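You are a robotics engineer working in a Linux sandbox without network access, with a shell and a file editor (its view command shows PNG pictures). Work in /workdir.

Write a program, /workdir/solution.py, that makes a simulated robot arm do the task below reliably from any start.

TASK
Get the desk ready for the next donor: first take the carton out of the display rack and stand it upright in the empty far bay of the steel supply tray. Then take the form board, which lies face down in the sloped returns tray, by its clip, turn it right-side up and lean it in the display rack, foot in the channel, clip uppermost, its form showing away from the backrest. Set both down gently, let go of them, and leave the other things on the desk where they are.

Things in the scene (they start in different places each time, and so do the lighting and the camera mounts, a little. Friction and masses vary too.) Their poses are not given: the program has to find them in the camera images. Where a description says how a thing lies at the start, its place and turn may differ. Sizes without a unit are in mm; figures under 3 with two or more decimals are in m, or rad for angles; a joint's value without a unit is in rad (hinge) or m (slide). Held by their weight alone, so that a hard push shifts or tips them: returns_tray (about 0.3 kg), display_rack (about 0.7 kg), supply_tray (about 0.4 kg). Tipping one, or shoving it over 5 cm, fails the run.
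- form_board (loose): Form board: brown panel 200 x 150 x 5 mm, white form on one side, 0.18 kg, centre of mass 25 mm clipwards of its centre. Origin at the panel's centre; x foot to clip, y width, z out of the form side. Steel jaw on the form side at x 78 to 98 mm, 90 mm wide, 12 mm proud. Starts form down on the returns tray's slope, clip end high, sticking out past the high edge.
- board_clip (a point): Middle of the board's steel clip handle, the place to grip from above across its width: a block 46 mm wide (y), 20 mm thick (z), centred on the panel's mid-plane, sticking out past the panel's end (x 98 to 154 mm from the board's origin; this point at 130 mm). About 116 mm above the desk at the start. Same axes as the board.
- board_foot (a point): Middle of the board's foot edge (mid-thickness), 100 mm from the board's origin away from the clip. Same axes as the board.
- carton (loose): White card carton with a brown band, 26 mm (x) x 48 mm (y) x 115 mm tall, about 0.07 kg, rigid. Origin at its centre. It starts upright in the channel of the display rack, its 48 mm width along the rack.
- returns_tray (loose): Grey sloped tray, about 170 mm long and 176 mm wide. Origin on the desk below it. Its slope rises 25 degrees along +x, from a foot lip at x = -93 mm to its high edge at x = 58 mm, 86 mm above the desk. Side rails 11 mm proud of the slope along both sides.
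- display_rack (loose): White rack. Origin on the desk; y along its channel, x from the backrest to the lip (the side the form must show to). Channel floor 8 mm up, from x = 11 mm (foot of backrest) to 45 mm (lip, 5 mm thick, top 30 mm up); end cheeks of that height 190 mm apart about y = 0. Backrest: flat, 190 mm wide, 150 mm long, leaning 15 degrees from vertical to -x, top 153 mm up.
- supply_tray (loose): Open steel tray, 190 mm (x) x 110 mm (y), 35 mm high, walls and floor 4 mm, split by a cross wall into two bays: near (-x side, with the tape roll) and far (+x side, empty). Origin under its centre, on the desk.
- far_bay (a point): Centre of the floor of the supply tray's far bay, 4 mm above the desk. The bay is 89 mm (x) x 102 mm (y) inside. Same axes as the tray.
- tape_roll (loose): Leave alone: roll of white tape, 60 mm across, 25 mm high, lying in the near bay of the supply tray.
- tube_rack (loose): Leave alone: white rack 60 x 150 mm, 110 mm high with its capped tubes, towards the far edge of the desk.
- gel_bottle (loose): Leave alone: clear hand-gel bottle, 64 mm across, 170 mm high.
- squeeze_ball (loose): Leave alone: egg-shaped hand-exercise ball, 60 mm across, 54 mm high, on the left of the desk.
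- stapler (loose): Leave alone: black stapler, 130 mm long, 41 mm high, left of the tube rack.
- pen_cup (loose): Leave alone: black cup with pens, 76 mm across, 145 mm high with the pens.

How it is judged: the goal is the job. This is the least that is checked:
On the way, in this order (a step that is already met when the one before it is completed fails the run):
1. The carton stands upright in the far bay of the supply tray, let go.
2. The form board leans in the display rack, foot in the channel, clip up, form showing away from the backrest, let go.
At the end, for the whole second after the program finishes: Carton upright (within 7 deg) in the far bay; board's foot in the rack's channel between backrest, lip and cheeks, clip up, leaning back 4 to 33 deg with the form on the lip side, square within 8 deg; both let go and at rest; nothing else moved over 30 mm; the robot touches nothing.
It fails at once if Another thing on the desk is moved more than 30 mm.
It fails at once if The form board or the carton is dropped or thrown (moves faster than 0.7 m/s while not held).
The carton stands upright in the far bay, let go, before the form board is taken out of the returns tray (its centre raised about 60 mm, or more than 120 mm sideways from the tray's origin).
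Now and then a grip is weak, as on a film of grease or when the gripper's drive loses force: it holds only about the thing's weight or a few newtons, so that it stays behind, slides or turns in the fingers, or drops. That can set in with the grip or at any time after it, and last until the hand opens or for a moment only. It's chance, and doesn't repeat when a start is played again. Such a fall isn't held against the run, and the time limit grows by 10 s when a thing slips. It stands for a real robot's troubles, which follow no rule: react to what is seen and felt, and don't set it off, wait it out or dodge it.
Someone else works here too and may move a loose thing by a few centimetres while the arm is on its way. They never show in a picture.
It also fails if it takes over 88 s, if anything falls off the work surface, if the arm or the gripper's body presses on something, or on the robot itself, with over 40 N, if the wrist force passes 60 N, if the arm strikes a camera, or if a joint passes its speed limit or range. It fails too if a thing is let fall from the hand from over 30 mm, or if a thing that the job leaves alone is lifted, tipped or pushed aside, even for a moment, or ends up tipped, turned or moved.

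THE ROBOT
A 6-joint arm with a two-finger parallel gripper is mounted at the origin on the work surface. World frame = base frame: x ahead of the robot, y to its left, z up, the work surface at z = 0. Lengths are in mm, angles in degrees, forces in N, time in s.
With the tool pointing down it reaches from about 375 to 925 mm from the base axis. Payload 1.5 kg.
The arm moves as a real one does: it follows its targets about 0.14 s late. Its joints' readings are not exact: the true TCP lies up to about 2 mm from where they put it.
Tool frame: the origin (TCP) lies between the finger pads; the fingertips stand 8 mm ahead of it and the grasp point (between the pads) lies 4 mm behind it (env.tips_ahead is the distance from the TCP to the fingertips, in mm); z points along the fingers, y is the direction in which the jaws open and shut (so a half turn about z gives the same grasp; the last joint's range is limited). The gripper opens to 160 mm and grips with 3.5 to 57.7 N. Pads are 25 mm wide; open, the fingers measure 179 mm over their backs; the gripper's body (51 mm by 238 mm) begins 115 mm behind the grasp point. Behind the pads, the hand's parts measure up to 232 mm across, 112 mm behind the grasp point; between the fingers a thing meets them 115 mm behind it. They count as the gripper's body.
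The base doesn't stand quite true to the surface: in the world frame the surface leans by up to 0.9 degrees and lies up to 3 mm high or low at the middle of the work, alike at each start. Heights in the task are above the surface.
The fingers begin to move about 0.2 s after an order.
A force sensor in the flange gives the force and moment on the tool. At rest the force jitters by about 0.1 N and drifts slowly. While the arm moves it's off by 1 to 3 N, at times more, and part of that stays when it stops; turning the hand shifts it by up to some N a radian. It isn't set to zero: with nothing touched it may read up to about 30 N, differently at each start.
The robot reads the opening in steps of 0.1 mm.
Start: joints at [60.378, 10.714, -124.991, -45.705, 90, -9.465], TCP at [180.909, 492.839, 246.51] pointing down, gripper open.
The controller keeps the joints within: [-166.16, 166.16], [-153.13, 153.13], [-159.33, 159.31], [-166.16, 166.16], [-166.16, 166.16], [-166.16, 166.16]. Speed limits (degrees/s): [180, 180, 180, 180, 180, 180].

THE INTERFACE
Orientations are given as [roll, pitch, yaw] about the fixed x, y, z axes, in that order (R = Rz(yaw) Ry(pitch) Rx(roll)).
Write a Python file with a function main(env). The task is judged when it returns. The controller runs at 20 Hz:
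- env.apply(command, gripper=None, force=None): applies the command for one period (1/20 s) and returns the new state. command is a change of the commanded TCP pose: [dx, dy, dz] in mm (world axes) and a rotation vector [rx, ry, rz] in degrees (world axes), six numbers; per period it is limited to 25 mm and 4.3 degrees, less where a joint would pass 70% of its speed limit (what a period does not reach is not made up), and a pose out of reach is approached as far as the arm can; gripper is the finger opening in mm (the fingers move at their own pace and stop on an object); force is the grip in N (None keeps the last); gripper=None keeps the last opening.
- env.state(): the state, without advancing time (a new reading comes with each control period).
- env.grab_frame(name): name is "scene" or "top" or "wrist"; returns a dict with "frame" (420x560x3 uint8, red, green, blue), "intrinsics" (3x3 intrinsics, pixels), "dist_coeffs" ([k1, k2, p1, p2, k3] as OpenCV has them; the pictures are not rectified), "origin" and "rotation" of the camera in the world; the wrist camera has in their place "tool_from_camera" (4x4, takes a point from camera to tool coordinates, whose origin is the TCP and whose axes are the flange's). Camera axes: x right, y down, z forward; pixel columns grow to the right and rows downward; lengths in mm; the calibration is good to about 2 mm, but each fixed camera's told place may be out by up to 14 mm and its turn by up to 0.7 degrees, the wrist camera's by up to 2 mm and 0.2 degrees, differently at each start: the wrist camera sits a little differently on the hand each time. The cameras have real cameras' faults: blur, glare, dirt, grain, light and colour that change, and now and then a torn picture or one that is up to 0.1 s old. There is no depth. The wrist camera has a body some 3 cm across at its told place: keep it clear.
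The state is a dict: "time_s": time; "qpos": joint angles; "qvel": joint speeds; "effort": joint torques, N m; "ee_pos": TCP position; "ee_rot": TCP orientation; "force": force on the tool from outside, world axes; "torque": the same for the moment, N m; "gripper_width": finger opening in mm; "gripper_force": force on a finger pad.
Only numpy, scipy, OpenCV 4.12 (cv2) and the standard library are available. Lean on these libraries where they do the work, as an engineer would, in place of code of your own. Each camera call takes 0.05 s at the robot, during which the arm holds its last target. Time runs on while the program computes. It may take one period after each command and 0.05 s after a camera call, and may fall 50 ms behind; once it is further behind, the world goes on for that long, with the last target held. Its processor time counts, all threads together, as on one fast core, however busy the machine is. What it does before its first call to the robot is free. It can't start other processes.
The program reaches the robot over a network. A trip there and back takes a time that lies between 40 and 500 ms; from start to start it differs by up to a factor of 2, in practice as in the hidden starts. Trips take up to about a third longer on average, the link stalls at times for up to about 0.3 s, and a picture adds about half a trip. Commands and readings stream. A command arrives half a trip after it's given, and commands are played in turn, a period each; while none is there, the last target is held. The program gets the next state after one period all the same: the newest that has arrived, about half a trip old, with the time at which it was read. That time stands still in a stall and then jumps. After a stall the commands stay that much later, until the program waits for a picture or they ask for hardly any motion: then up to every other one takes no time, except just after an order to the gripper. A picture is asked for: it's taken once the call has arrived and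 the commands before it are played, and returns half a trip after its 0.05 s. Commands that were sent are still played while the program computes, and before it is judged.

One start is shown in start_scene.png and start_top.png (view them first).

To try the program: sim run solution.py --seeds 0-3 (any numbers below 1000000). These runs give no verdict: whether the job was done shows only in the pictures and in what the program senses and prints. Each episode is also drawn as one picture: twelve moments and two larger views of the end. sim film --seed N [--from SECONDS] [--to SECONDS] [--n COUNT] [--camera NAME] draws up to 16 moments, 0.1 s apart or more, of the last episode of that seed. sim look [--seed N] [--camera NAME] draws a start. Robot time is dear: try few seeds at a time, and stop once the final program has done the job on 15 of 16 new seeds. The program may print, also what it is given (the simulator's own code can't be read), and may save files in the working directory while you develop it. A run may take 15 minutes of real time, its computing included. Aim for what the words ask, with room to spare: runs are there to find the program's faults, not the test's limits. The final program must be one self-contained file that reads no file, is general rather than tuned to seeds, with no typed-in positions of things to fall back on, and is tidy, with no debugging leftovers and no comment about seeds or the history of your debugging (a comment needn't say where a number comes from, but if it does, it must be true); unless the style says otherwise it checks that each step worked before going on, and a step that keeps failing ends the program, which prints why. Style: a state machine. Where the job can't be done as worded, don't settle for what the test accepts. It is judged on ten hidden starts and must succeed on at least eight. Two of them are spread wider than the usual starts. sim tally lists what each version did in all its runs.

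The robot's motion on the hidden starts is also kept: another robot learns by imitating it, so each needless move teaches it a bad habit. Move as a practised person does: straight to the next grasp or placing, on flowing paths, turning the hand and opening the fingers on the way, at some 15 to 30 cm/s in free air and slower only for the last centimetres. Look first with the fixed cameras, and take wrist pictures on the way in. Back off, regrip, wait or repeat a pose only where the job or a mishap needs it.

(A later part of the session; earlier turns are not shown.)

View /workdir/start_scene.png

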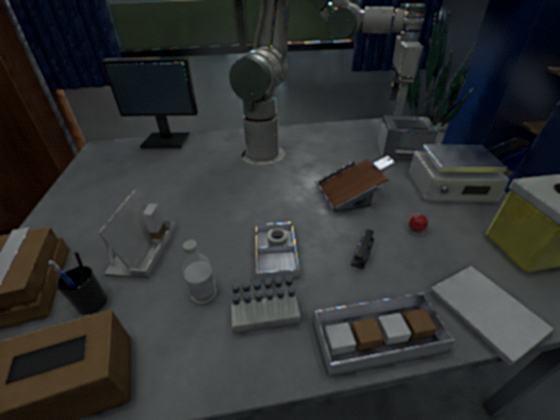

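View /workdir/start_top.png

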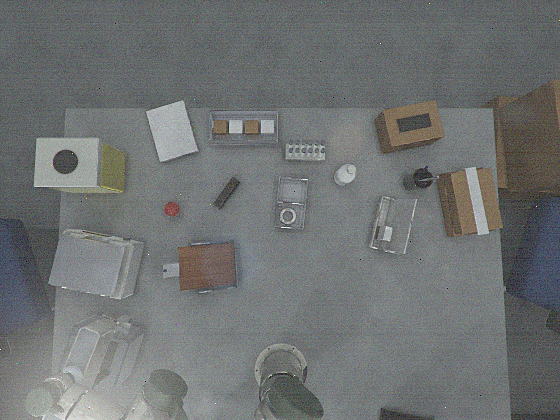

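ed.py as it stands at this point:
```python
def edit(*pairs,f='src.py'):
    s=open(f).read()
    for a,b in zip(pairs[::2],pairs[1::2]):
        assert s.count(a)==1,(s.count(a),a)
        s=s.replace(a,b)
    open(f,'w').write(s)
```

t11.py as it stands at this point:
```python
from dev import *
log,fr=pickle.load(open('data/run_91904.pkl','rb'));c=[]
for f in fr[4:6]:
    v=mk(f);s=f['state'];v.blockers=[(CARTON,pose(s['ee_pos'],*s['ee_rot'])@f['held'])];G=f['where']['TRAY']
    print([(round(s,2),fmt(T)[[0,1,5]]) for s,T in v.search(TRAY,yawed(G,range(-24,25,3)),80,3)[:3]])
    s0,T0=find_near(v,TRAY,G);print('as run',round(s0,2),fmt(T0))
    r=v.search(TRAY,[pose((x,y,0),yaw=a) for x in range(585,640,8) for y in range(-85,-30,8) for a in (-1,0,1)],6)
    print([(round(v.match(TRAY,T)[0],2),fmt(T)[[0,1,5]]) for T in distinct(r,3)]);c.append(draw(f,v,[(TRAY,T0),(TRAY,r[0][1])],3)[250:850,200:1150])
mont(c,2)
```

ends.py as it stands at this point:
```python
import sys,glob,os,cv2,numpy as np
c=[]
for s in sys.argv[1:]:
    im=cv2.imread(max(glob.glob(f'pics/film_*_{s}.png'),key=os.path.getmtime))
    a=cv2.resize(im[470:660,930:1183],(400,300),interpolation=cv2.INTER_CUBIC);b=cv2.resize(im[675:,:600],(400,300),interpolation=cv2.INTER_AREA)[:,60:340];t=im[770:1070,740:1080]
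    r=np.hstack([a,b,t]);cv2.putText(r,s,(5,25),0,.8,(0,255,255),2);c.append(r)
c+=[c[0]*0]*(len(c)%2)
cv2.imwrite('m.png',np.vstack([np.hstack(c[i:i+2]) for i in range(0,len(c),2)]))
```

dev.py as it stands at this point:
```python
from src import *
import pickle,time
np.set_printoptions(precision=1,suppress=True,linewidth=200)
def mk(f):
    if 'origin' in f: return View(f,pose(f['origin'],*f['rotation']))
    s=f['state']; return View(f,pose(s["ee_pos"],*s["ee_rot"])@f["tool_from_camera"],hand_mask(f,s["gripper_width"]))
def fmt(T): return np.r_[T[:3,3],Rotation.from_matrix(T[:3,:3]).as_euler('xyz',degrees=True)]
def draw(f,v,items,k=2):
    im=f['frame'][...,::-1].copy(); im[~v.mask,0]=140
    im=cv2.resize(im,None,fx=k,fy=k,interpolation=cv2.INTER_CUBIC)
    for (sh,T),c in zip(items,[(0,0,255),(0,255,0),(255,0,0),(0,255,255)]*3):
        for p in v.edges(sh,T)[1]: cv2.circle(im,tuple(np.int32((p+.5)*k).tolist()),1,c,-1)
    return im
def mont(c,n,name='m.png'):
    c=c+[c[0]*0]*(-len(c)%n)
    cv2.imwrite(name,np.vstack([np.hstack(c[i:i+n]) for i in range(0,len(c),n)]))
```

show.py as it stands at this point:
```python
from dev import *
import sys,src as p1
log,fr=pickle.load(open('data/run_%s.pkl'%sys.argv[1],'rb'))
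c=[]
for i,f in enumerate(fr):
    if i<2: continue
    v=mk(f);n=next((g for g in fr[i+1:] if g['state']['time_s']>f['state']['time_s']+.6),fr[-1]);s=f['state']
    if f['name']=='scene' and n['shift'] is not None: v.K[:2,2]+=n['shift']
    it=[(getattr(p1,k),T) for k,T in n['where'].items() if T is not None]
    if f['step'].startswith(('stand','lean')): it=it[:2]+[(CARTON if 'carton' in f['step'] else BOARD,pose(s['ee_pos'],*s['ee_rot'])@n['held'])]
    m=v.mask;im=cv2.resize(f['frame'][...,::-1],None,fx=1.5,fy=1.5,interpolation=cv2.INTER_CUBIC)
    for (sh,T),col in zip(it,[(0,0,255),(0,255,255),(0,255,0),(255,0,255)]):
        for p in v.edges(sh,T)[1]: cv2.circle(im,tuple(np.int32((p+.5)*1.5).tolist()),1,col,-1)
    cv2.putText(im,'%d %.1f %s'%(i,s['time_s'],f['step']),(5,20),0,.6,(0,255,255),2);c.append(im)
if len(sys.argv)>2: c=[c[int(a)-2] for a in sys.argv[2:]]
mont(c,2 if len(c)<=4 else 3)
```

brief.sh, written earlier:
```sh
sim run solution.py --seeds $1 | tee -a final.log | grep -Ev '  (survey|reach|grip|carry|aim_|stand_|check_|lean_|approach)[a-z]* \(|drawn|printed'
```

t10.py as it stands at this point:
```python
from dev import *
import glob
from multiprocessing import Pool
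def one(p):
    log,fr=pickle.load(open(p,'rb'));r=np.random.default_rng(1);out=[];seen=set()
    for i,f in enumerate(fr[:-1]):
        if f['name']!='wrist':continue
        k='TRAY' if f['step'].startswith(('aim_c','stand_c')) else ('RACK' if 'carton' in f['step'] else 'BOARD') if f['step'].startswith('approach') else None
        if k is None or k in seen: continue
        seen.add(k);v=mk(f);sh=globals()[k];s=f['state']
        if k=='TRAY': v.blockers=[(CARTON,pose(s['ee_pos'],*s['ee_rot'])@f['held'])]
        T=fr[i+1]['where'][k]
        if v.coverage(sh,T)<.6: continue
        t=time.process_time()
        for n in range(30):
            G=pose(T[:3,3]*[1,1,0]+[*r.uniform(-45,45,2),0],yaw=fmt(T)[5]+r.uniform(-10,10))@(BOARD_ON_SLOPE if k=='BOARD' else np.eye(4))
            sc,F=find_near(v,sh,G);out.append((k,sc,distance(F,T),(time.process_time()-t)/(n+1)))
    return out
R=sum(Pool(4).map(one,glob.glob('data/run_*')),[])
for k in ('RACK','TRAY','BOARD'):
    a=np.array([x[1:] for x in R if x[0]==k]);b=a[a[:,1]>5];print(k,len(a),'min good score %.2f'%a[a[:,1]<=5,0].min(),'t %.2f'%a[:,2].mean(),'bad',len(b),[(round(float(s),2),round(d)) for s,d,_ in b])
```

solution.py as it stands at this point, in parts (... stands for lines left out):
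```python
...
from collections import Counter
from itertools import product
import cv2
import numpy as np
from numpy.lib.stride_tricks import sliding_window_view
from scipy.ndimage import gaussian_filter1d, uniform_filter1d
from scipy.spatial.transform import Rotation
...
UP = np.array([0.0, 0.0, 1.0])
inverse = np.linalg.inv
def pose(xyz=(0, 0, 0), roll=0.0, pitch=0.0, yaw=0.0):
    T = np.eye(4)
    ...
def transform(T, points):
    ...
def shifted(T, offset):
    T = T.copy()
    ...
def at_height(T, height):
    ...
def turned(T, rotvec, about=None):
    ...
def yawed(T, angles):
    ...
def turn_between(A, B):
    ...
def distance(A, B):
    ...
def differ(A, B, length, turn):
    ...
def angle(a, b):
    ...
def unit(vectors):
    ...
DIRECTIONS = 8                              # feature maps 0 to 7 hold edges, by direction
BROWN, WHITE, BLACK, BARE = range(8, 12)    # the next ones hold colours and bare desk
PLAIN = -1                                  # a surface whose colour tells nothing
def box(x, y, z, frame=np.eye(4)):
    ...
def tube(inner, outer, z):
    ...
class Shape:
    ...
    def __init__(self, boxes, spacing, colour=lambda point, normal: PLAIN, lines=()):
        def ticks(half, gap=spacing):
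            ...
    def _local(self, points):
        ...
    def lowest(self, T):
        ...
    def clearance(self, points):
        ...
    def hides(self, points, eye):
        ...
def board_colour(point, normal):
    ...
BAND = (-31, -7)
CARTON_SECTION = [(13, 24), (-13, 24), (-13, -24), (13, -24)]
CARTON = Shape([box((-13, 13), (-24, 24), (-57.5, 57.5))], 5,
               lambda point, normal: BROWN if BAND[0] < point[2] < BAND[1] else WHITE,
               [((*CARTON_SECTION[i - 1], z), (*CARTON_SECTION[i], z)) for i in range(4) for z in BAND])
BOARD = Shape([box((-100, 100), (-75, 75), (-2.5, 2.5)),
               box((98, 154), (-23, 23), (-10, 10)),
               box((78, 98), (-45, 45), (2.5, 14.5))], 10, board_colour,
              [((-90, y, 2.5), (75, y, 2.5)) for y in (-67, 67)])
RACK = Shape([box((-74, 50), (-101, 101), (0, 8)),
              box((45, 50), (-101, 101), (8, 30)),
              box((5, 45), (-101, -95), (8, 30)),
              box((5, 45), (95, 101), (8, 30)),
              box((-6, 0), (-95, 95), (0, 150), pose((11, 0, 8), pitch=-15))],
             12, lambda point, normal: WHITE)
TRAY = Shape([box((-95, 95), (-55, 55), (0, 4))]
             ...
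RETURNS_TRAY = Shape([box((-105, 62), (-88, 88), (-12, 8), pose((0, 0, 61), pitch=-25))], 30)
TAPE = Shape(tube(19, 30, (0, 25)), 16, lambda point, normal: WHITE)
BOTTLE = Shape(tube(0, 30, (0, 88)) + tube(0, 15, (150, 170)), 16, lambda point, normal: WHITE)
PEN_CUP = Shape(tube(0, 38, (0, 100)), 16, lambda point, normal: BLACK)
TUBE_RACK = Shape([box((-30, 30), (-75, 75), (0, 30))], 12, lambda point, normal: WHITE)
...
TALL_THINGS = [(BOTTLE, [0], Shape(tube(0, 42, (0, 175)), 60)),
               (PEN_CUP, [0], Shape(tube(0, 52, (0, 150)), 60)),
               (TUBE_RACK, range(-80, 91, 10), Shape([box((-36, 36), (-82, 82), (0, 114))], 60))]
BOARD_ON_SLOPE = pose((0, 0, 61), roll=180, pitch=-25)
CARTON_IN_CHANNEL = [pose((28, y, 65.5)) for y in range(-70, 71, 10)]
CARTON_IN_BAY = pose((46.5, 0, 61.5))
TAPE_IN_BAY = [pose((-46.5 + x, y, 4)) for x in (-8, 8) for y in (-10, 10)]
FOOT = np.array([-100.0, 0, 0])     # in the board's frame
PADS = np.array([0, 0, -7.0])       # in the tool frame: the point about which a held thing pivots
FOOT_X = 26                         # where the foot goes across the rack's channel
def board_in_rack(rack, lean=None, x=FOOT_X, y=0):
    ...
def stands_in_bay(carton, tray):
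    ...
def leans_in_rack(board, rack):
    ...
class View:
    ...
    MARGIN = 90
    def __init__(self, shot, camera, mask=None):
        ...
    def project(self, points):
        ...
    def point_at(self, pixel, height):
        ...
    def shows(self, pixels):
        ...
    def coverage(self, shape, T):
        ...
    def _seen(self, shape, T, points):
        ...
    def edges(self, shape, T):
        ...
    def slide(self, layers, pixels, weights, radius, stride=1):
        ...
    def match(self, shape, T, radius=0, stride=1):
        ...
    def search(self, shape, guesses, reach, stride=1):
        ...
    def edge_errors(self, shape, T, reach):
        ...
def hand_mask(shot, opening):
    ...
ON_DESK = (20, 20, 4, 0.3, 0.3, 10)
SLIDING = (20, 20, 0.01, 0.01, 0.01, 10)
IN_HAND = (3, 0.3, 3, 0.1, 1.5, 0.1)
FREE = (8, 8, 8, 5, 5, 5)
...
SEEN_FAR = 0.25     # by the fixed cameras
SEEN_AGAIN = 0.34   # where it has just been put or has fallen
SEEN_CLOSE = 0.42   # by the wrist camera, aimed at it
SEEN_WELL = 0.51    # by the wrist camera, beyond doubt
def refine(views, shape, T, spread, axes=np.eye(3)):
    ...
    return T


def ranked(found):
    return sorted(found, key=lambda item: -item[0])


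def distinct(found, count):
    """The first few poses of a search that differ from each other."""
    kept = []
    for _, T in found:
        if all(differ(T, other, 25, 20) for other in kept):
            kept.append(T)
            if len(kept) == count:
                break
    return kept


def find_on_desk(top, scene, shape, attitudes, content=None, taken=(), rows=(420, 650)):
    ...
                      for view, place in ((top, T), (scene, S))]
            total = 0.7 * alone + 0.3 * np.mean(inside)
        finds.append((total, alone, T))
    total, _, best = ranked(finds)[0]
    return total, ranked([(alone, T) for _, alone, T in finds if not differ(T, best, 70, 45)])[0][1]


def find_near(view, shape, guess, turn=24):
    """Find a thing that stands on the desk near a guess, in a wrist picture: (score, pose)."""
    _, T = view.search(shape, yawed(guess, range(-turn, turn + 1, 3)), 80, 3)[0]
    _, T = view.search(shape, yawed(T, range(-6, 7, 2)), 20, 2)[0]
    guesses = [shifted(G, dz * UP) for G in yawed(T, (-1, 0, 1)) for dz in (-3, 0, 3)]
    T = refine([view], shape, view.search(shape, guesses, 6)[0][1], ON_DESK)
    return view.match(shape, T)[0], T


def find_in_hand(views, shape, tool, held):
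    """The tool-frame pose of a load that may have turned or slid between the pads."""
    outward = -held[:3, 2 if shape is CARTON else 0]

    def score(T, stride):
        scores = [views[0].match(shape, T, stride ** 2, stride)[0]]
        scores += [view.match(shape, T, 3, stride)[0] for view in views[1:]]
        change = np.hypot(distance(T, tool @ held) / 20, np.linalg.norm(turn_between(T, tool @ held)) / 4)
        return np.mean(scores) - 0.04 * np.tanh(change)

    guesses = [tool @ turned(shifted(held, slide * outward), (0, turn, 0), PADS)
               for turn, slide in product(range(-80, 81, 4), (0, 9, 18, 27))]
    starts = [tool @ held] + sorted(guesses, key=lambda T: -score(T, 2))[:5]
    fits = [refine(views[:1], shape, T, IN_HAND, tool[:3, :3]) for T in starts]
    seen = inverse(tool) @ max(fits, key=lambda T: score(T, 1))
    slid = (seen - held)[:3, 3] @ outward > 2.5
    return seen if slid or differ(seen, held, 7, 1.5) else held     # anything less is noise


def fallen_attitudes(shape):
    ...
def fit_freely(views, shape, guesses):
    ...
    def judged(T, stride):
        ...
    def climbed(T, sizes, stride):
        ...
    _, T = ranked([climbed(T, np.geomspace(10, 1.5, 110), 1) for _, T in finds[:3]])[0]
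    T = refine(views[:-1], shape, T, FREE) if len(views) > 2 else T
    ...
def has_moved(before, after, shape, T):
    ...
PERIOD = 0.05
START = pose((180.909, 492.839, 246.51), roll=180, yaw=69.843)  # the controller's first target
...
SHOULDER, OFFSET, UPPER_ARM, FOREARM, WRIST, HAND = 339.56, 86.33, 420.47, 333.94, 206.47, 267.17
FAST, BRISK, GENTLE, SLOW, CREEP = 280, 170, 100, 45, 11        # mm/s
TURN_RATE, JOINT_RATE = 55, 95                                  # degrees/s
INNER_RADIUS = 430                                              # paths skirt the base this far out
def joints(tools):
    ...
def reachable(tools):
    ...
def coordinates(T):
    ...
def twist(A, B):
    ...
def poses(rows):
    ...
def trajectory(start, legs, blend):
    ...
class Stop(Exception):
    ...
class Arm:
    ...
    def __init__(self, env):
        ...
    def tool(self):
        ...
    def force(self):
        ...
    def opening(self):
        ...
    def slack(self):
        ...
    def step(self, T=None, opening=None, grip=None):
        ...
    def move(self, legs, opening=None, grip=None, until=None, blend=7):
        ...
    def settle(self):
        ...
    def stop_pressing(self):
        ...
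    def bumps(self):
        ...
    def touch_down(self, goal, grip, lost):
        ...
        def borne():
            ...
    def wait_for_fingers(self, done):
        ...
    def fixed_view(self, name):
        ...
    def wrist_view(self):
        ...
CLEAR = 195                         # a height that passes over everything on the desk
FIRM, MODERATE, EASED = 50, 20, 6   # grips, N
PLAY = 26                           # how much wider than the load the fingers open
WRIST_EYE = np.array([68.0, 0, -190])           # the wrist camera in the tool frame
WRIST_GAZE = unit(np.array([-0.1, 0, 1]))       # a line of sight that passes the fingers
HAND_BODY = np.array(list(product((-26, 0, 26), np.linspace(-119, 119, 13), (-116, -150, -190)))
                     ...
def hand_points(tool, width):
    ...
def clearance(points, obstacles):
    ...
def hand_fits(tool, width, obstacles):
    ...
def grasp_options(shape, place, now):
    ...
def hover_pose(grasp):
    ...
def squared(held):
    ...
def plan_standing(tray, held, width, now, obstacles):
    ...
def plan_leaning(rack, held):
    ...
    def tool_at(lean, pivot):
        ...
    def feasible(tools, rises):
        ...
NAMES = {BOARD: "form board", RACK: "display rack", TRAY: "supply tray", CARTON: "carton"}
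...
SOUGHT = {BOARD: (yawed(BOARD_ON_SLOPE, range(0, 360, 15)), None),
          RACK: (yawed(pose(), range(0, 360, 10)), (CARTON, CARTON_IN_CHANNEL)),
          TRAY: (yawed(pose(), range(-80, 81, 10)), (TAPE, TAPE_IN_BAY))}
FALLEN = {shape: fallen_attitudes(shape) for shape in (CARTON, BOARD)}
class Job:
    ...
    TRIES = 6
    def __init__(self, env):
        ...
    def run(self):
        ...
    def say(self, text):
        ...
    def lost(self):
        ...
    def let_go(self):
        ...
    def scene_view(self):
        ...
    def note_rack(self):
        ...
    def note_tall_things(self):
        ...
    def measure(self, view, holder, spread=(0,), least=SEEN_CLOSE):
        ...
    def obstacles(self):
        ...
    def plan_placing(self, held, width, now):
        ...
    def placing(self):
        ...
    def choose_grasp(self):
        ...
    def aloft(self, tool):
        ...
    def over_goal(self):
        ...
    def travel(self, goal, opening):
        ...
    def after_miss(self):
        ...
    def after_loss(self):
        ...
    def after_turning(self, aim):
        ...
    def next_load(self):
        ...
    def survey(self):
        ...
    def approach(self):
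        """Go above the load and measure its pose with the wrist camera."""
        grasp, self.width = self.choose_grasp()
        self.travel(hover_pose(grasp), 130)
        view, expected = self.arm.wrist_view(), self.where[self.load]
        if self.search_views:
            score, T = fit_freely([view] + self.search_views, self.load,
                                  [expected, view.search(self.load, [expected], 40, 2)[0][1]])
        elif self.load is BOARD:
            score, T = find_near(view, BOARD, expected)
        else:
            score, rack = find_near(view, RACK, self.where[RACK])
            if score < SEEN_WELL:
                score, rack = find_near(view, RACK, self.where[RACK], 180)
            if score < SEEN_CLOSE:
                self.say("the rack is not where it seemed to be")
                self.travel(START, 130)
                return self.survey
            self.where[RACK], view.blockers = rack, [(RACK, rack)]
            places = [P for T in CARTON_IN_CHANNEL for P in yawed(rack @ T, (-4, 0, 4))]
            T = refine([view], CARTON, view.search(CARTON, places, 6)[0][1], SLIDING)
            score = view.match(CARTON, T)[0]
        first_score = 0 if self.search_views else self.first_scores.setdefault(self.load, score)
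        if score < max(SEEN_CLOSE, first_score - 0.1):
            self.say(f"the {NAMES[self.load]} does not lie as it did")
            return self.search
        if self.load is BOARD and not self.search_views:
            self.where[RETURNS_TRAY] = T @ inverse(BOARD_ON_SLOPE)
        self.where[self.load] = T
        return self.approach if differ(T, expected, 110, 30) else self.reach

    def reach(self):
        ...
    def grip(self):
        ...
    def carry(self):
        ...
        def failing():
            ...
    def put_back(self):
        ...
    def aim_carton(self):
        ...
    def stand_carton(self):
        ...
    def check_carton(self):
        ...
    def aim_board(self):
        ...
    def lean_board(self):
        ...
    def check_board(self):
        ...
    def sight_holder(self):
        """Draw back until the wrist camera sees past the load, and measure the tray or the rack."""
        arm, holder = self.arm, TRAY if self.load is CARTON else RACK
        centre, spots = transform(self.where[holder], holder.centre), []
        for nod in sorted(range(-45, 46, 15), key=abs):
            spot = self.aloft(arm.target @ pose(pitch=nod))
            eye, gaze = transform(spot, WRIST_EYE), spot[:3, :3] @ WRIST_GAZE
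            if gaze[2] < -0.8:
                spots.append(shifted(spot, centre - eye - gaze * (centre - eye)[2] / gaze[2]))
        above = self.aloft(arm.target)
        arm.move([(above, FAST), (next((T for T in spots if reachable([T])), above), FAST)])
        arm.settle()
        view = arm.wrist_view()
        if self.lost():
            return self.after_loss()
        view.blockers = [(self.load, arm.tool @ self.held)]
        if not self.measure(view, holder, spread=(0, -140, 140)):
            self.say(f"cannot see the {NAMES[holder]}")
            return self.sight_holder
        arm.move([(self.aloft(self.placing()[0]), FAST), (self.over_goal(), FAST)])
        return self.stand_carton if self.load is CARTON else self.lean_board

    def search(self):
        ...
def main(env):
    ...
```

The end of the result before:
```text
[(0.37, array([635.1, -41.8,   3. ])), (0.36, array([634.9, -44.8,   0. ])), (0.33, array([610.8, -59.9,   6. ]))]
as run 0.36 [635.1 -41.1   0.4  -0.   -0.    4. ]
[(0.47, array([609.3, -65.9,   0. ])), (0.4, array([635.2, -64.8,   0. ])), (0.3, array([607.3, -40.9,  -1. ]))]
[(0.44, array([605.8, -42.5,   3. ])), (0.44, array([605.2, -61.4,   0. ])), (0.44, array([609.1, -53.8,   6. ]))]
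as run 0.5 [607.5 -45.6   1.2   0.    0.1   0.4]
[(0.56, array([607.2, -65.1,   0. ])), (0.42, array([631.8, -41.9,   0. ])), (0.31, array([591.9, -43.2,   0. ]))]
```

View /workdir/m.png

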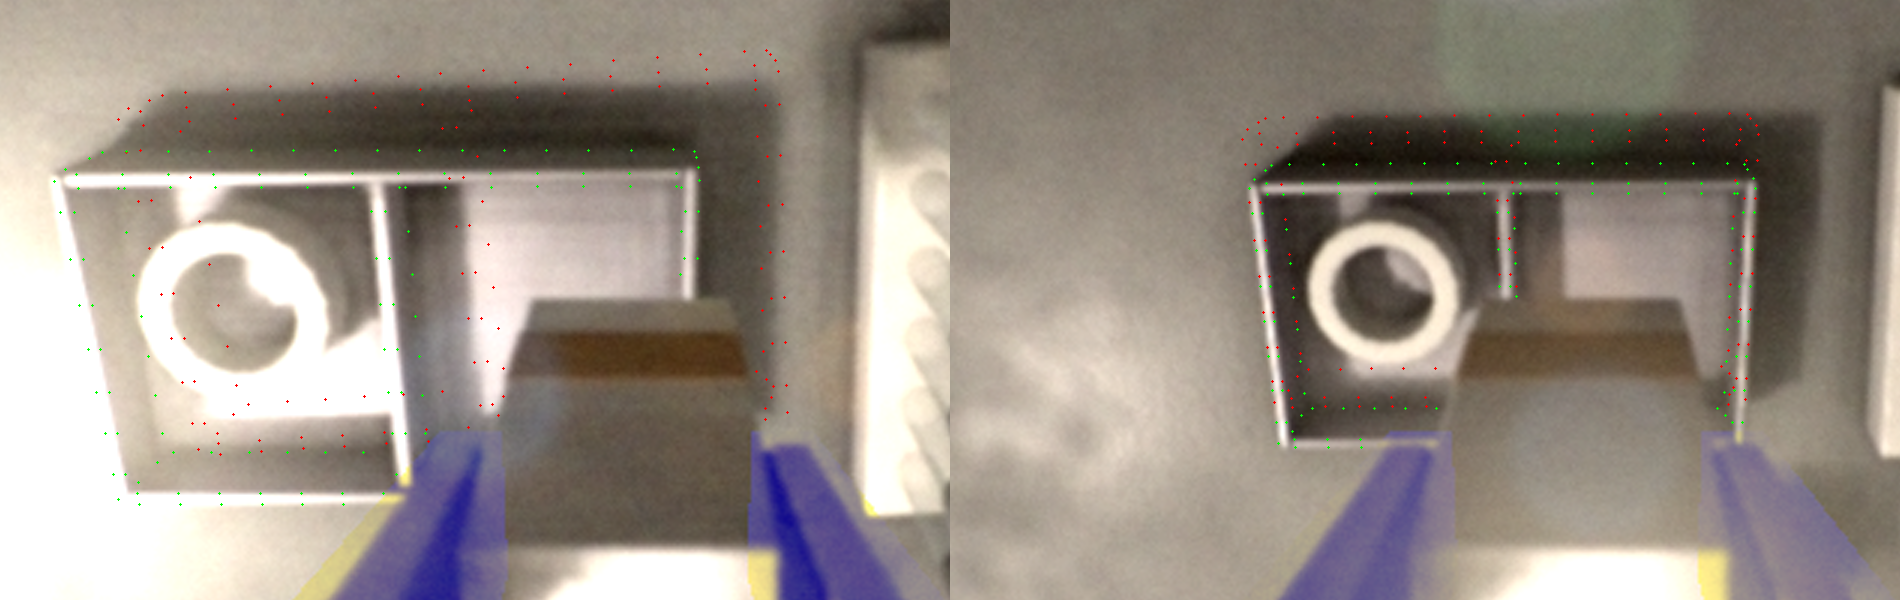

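```bash
cd /workdir; python3 - <<'E'
from ed import edit
s=open('src.py').read()
a=s.index('def find_near');b=s.index('def find_in_hand')
s=s[:a]+'''def find_near(view, shape, guess, turn=21):
    """Find a thing that stands on the desk near a guess, in a wrist picture: (score, pose).

    Its shadow can look much like it, so several finds are fitted and crisp edges count extra.
    """
    guesses = [shifted(T, (x, y, 0)) for T in yawed(guess, range(-turn, turn + 1, 3))
               for x, y in product((-45, 0, 45), repeat=2)]
    fits = []
    for T in distinct(view.search(shape, guesses, 30, 2), 5, apart=9):
        nearby = [shifted(G, dz * UP) for G in yawed(T, (-3, -1.5, 0, 1.5, 3)) for dz in (-2, 2)]
        T = refine([view], shape, view.search(shape, nearby, 8)[0][1], ON_DESK)
        score = view.match(shape, T)[0]
        crispness = view.edge_errors(shape, T, 2)[2].mean() if score else 0
        fits.append((score + crispness, score, T))
    find_near.all = ranked(fits) #DBG
    return ranked(fits)[0][1:]


'''+s[b:]
open('src.py','w').write(s)
edit("def distinct(found, count):","def distinct(found, count, apart=25):","differ(T, other, 25, 20)","differ(T, other, apart, 20)",
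'''            if score < SEEN_WELL:
                score, rack = find_near(view, RACK, self.where[RACK], 180)
''','''            if score < SEEN_WELL:       # from afar the rack looks much the same back to front
                score, rack = ranked([(score, rack), find_near(view, RACK, turned(rack, 180 * UP))])[0]
''',"guess, turn=21)","guess)","range(-turn, turn + 1, 3)","range(-21, 22, 3)")
edit("        T=fr[i+1]['where'][k]\n","        T=fr[i+1]['where'][k]\n        if '91904' in p and k=='TRAY': T=pose((607.5,-65.3,0));seen.discard(k)\n","('aim_c','stand_c')","('aim_c','stand_c','sight_holder (c')",
"(time.process_time()-t)/(n+1)))","(time.process_time()-t)/(n+1),find_near.all[0][0]-max([0]+[a for a,_,U in find_near.all if distance(U,F)>8])))","'bad',","'min margin %.2f'%a[:,3].min(),'bad',","for s,d,_ in b","for s,d,*_ in b",f='t10.py')
E
python3 t11.py | grep 'as run'; OMP_NUM_THREADS=1 python3 t10.py
```

```text
as run 0.48 [609.1 -65.6  -1.3  -0.1   0.    0.3]
as run 0.57 [607.5 -60.    1.3   0.    0.    0.3]
RACK 390 min good score 0.54 t 0.33 min margin 0.15 bad 0 []
TRAY 360 min good score 0.48 t 0.25 min margin 0.12 bad 1 [(0.46, 5)]
BOARD 360 min good score 0.66 t 0.25 min margin 0.11 bad 0 []
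```

```bash
cd /workdir; python3 - <<'E'
from ed import edit
edit('''range(-21, 22, 3))
               for x, y in product((-45, 0, 45), repeat=2)]''','''range(-21, 22, 3))
               for x, y in product((-28, 28), repeat=2)]''',"guesses, 30, 2), 5,","guesses, 46, 2), 4,",
"nearby = [shifted(G, dz * UP) for G in yawed(T, (-3, -1.5, 0, 1.5, 3)) for dz in (-2, 2)]\n        T = refine([view], shape, view.search(shape, nearby, 8)[0][1], ON_DESK)",
"_, T = view.search(shape, yawed(T, np.linspace(-4.5, 4.5, 7)), 10)[0]\n        T = refine([view], shape, T, ON_DESK)",
"if not self.measure(view, holder, spread=(0, -140, 140)):","if not (self.measure(view, holder, least=SEEN_WELL)\n                or self.measure(view, holder, spread=(0, -140, 140))):")
E
python3 t11.py | grep 'as run'; OMP_NUM_THREADS=1 python3 t10.py
```

```text
as run 0.48 [609.2 -65.1   0.7  -0.    0.1   0.3]
as run 0.57 [607.5 -60.1   1.1   0.    0.    0.3]
RACK 390 min good score 0.55 t 0.21 min margin 0.15 bad 0 []
TRAY 360 min good score 0.45 t 0.15 min margin 0.06 bad 0 []
BOARD 360 min good score 0.66 t 0.15 min margin 0.19 bad 0 []
```

```bash
cd /workdir; grep -v '#DBG' src.py > solution.py; : > final.log; bash brief.sh 3000-3007; python3 ends.py $(seq 3000 3007)
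```

View /workdir/m.png

```text
seed 3000: ran (30.87 s, 3.04 s of it while the program computed)
  peaks (forces smoothed over 0.04 s; joint_speed as a share of its limit): {'wrist_N': 13.83, 'joint_speed': 0.34}
     29.5 s  done
seed 3001: ran (29.23 s, 2.67 s of it while the program computed)
  peaks (forces smoothed over 0.04 s; joint_speed as a share of its limit): {'wrist_N': 10.63, 'joint_speed': 0.34}
     27.8 s  done
seed 3002: ran (29.27 s, 2.21 s of it while the program computed)
  peaks (forces smoothed over 0.04 s; joint_speed as a share of its limit): {'wrist_N': 7.71, 'joint_speed': 0.36}
     27.9 s  done
seed 3003: ran (28.0 s, 2.64 s of it while the program computed)
  peaks (forces smoothed over 0.04 s; joint_speed as a share of its limit): {'wrist_N': 10.67, 'joint_speed': 0.41}
     26.6 s  done
seed 3004: ran (28.89 s, 2.8 s of it while the program computed)
  peaks (forces smoothed over 0.04 s; joint_speed as a share of its limit): {'wrist_N': 20.49, 'joint_speed': 0.45}
     16.7 s  the grip gave way
     16.7 s  put_back (form board)
     27.6 s  done
seed 3005: ran (29.68 s, 2.67 s of it while the program computed)
  peaks (forces smoothed over 0.04 s; joint_speed as a share of its limit): {'wrist_N': 13.97, 'joint_speed': 0.33}
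     28.4 s  done
seed 3006: ran (31.69 s, 3.16 s of it while the program computed)
  peaks (forces smoothed over 0.04 s; joint_speed as a share of its limit): {'wrist_N': 27.94, 'joint_speed': 0.44}
     30.4 s  done
seed 3007: ran (42.7 s, 10.18 s of it while the program computed)
  peaks (forces smoothed over 0.04 s; joint_speed as a share of its limit): {'wrist_N': 13.54, 'joint_speed': 0.42}
     28.3 s  cannot see the board leaning in the rack
     28.3 s  search (form board)
     36.6 s  the form board does not lie as it did
     36.6 s  search (form board)
    stopped: the form board lies where the hand cannot take it
8 run
```

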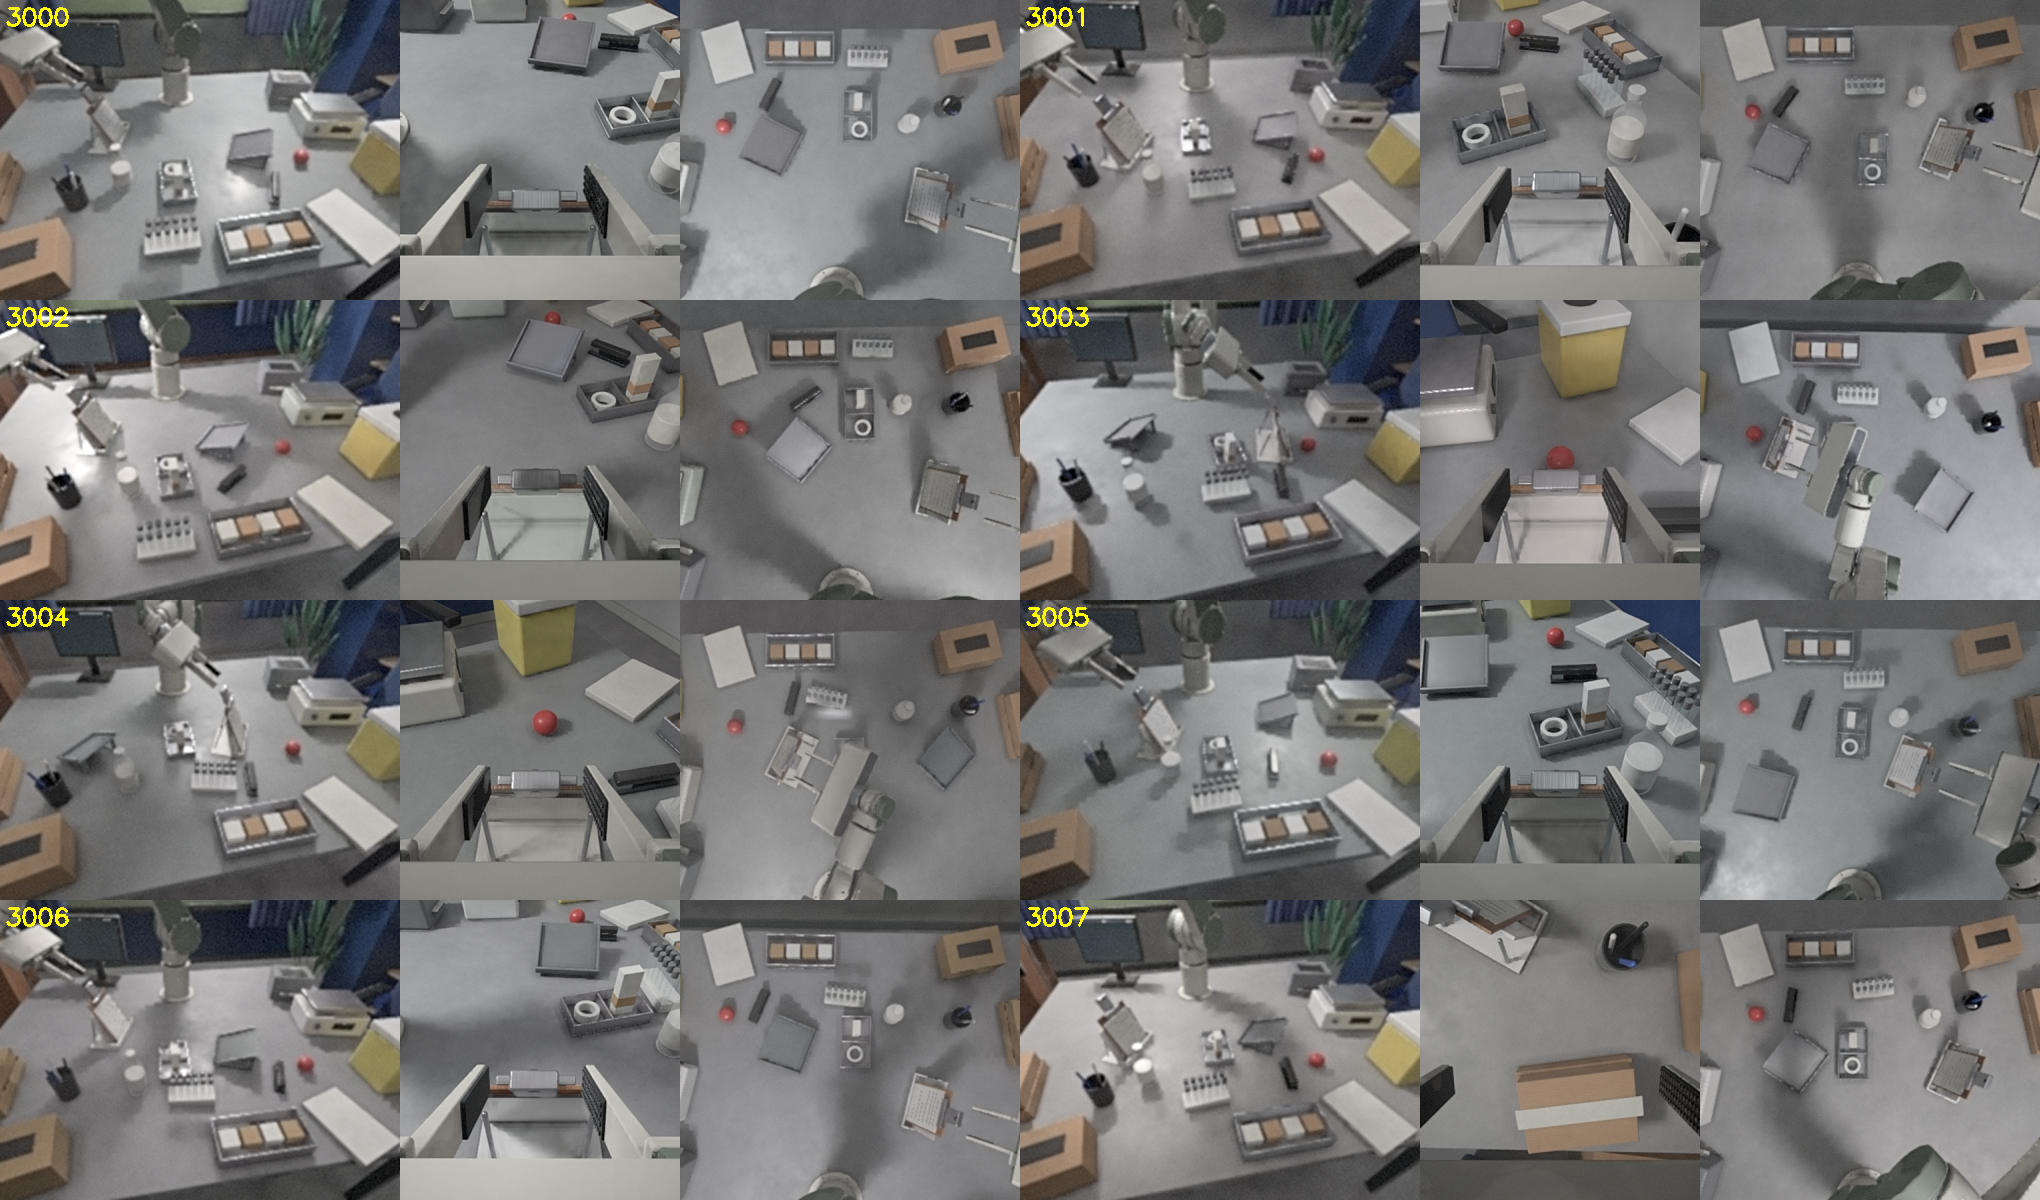

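```bash
cd /workdir; cat src.py harness.py > trial.py; cat >> trial.py <<'E'
def note_tall_things(self): raise Stop('enough')
Job.note_tall_things=note_tall_things
E
sim run trial.py --seeds 3006-3007 | tee o.txt | grep -v ' s  [a-z_]* ('; for t in $(awk '/tag/{print $2}' o.txt); do python3 - $t <<'E'
from dev import *
import sys
log,fr=pickle.load(open('data/run_%s.pkl'%sys.argv[1],'rb'));F0=log[0][3]['force'];d={}
for T,g,f,s,n in log: d[n]=max(d.get(n,(0,0)),(round(float(np.linalg.norm(s['force']-F0)),1),s['time_s']))
print(d,len(fr))
E
done; python3 show.py $t
```

View /workdir/m.png

```text
seed 3006: ran (31.06 s, 2.73 s of it while the program computed)
  peaks (forces smoothed over 0.04 s; joint_speed as a share of its limit): {'wrist_N': 29.56, 'joint_speed': 0.46}
  printed:
    form board 0.7 [558.1 194.6  61.  180.  -25.   69. ]
    display rack 0.52 [ 346.6 -317.4   -0.     0.     0.    76. ]
    supply tray 0.5 [570.3 -70.2   0.    0.    0.    0. ]
    rack 0.64 [ 348.7 -310.1    0.1   -0.1    0.1   76. ]
    load 0.57 [ 337.5 -277.8   65.5   -0.1    0.1   76.9]
    shift 0.38 [ 0. -2.]
    inhand [-0.  0. -0.  0.  0. -0.]
    supply tray 0.56 1.0 [567.9 -68.9   1.2   0.1   0.1  -0.2]
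    gap 0.6
    supply tray 0.52 0.88 [567.3 -71.6   1.3   0.2   0.2  -0.2]
    check 0.52 [ 1.5  1.2  2.4 -0.  -0.1  0. ]
    load 0.72 [ 560.8  191.6   63.4 -179.9  -25.    70.5]
    inhand [ 0.  0.  0. -0.  0. -0.]
    moved? 0.68 [0. 0.]
    gap -0.9 [ 355.3 -282.5  233.1  179.9  -34.9   76. ] [ 338.2 -351.   222.5  179.9  -53.1   76. ]
    check 0.62 [42. -0.  8.]
    moved? 0.7 [0. 0.]
     29.7 s  done
    tag 04483
seed 3007: ran (30.34 s, 3.27 s of it while the program computed)
  peaks (forces smoothed over 0.04 s; joint_speed as a share of its limit): {'wrist_N': 11.18, 'joint_speed': 0.37}
  printed:
    form board 0.59 [518.3 244.3  61.  180.  -25.   54. ]
    display rack 0.41 [ 452.1 -318.8   -0.     0.     0.    60. ]
    supply tray 0.51 [541.5  30.2   0.    0.    0.    3. ]
    rack 0.57 [ 438.2 -327.9    1.    -0.    -0.    62.5]
    load 0.61 [ 495.1 -326.4   66.5   -0.    -0.    60.3]
    shift 0.37 [5. 2.]
    inhand [ 0.  0.  0. -0.  0. -0.]
    supply tray 0.6 0.98 [509.4  22.5   1.   -0.    0.2  -1.6]
    gap 1.2
    supply tray 0.6 0.86 [510.3  22.7   1.8   0.1   0.3  -1.9]
    check 0.57 [ 0.9  0.5  2.5 -0.   0.   0.4]
    load 0.65 [ 503.7  243.3   62.8 -179.9  -25.1   51.7]
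    inhand [ 0.  0. -0. -0.  0.  0.]
    moved? 0.89 [0. 0.]
    gap 0.3 [ 450.9 -303.4  234.3  180.   -35.1   62.5] [ 418.3 -366.   223.5  180.   -53.4   62.5]
    check 0.47 [42.  0.  8.]
    moved? 0.84 [0. 0.]
     29.0 s  done
    tag 79872
seed 3006 drawn, picture: /workdir/pics/film_43_3006.png
seed 3007 drawn, picture: /workdir/pics/film_43_3007.png
2 run
{'approach (carton)': (2.7, 4.8083), 'reach (carton)': (2.0, 6.525), 'grip (carton)': (1.1, 7.3833), 'carry (carton)': (2.9, 9.5417), 'stand_carton (carton)': (2.8, 13.275), 'approach (form board)': (3.7, 15.325), 'reach (form board)': (2.9, 17.6917), 'grip (form board)': (1.6, 18.95), 'carry (form board)': (5.7, 21.7), 'lean_board (form board)': (28.7, 26.6667)} 11
{'approach (carton)': (3.9, 4.2583), 'reach (carton)': (2.1, 6.7667), 'grip (carton)': (1.5, 8.25), 'carry (carton)': (3.1, 8.4083), 'stand_carton (carton)': (12.4, 13.7167), 'approach (form board)': (2.7, 16.075), 'reach (form board)': (4.1, 17.525), 'grip (form board)': (2.6, 18.625), 'carry (form board)': (5.8, 20.125), 'lean_board (form board)': (8.3, 26.075)} 11
```

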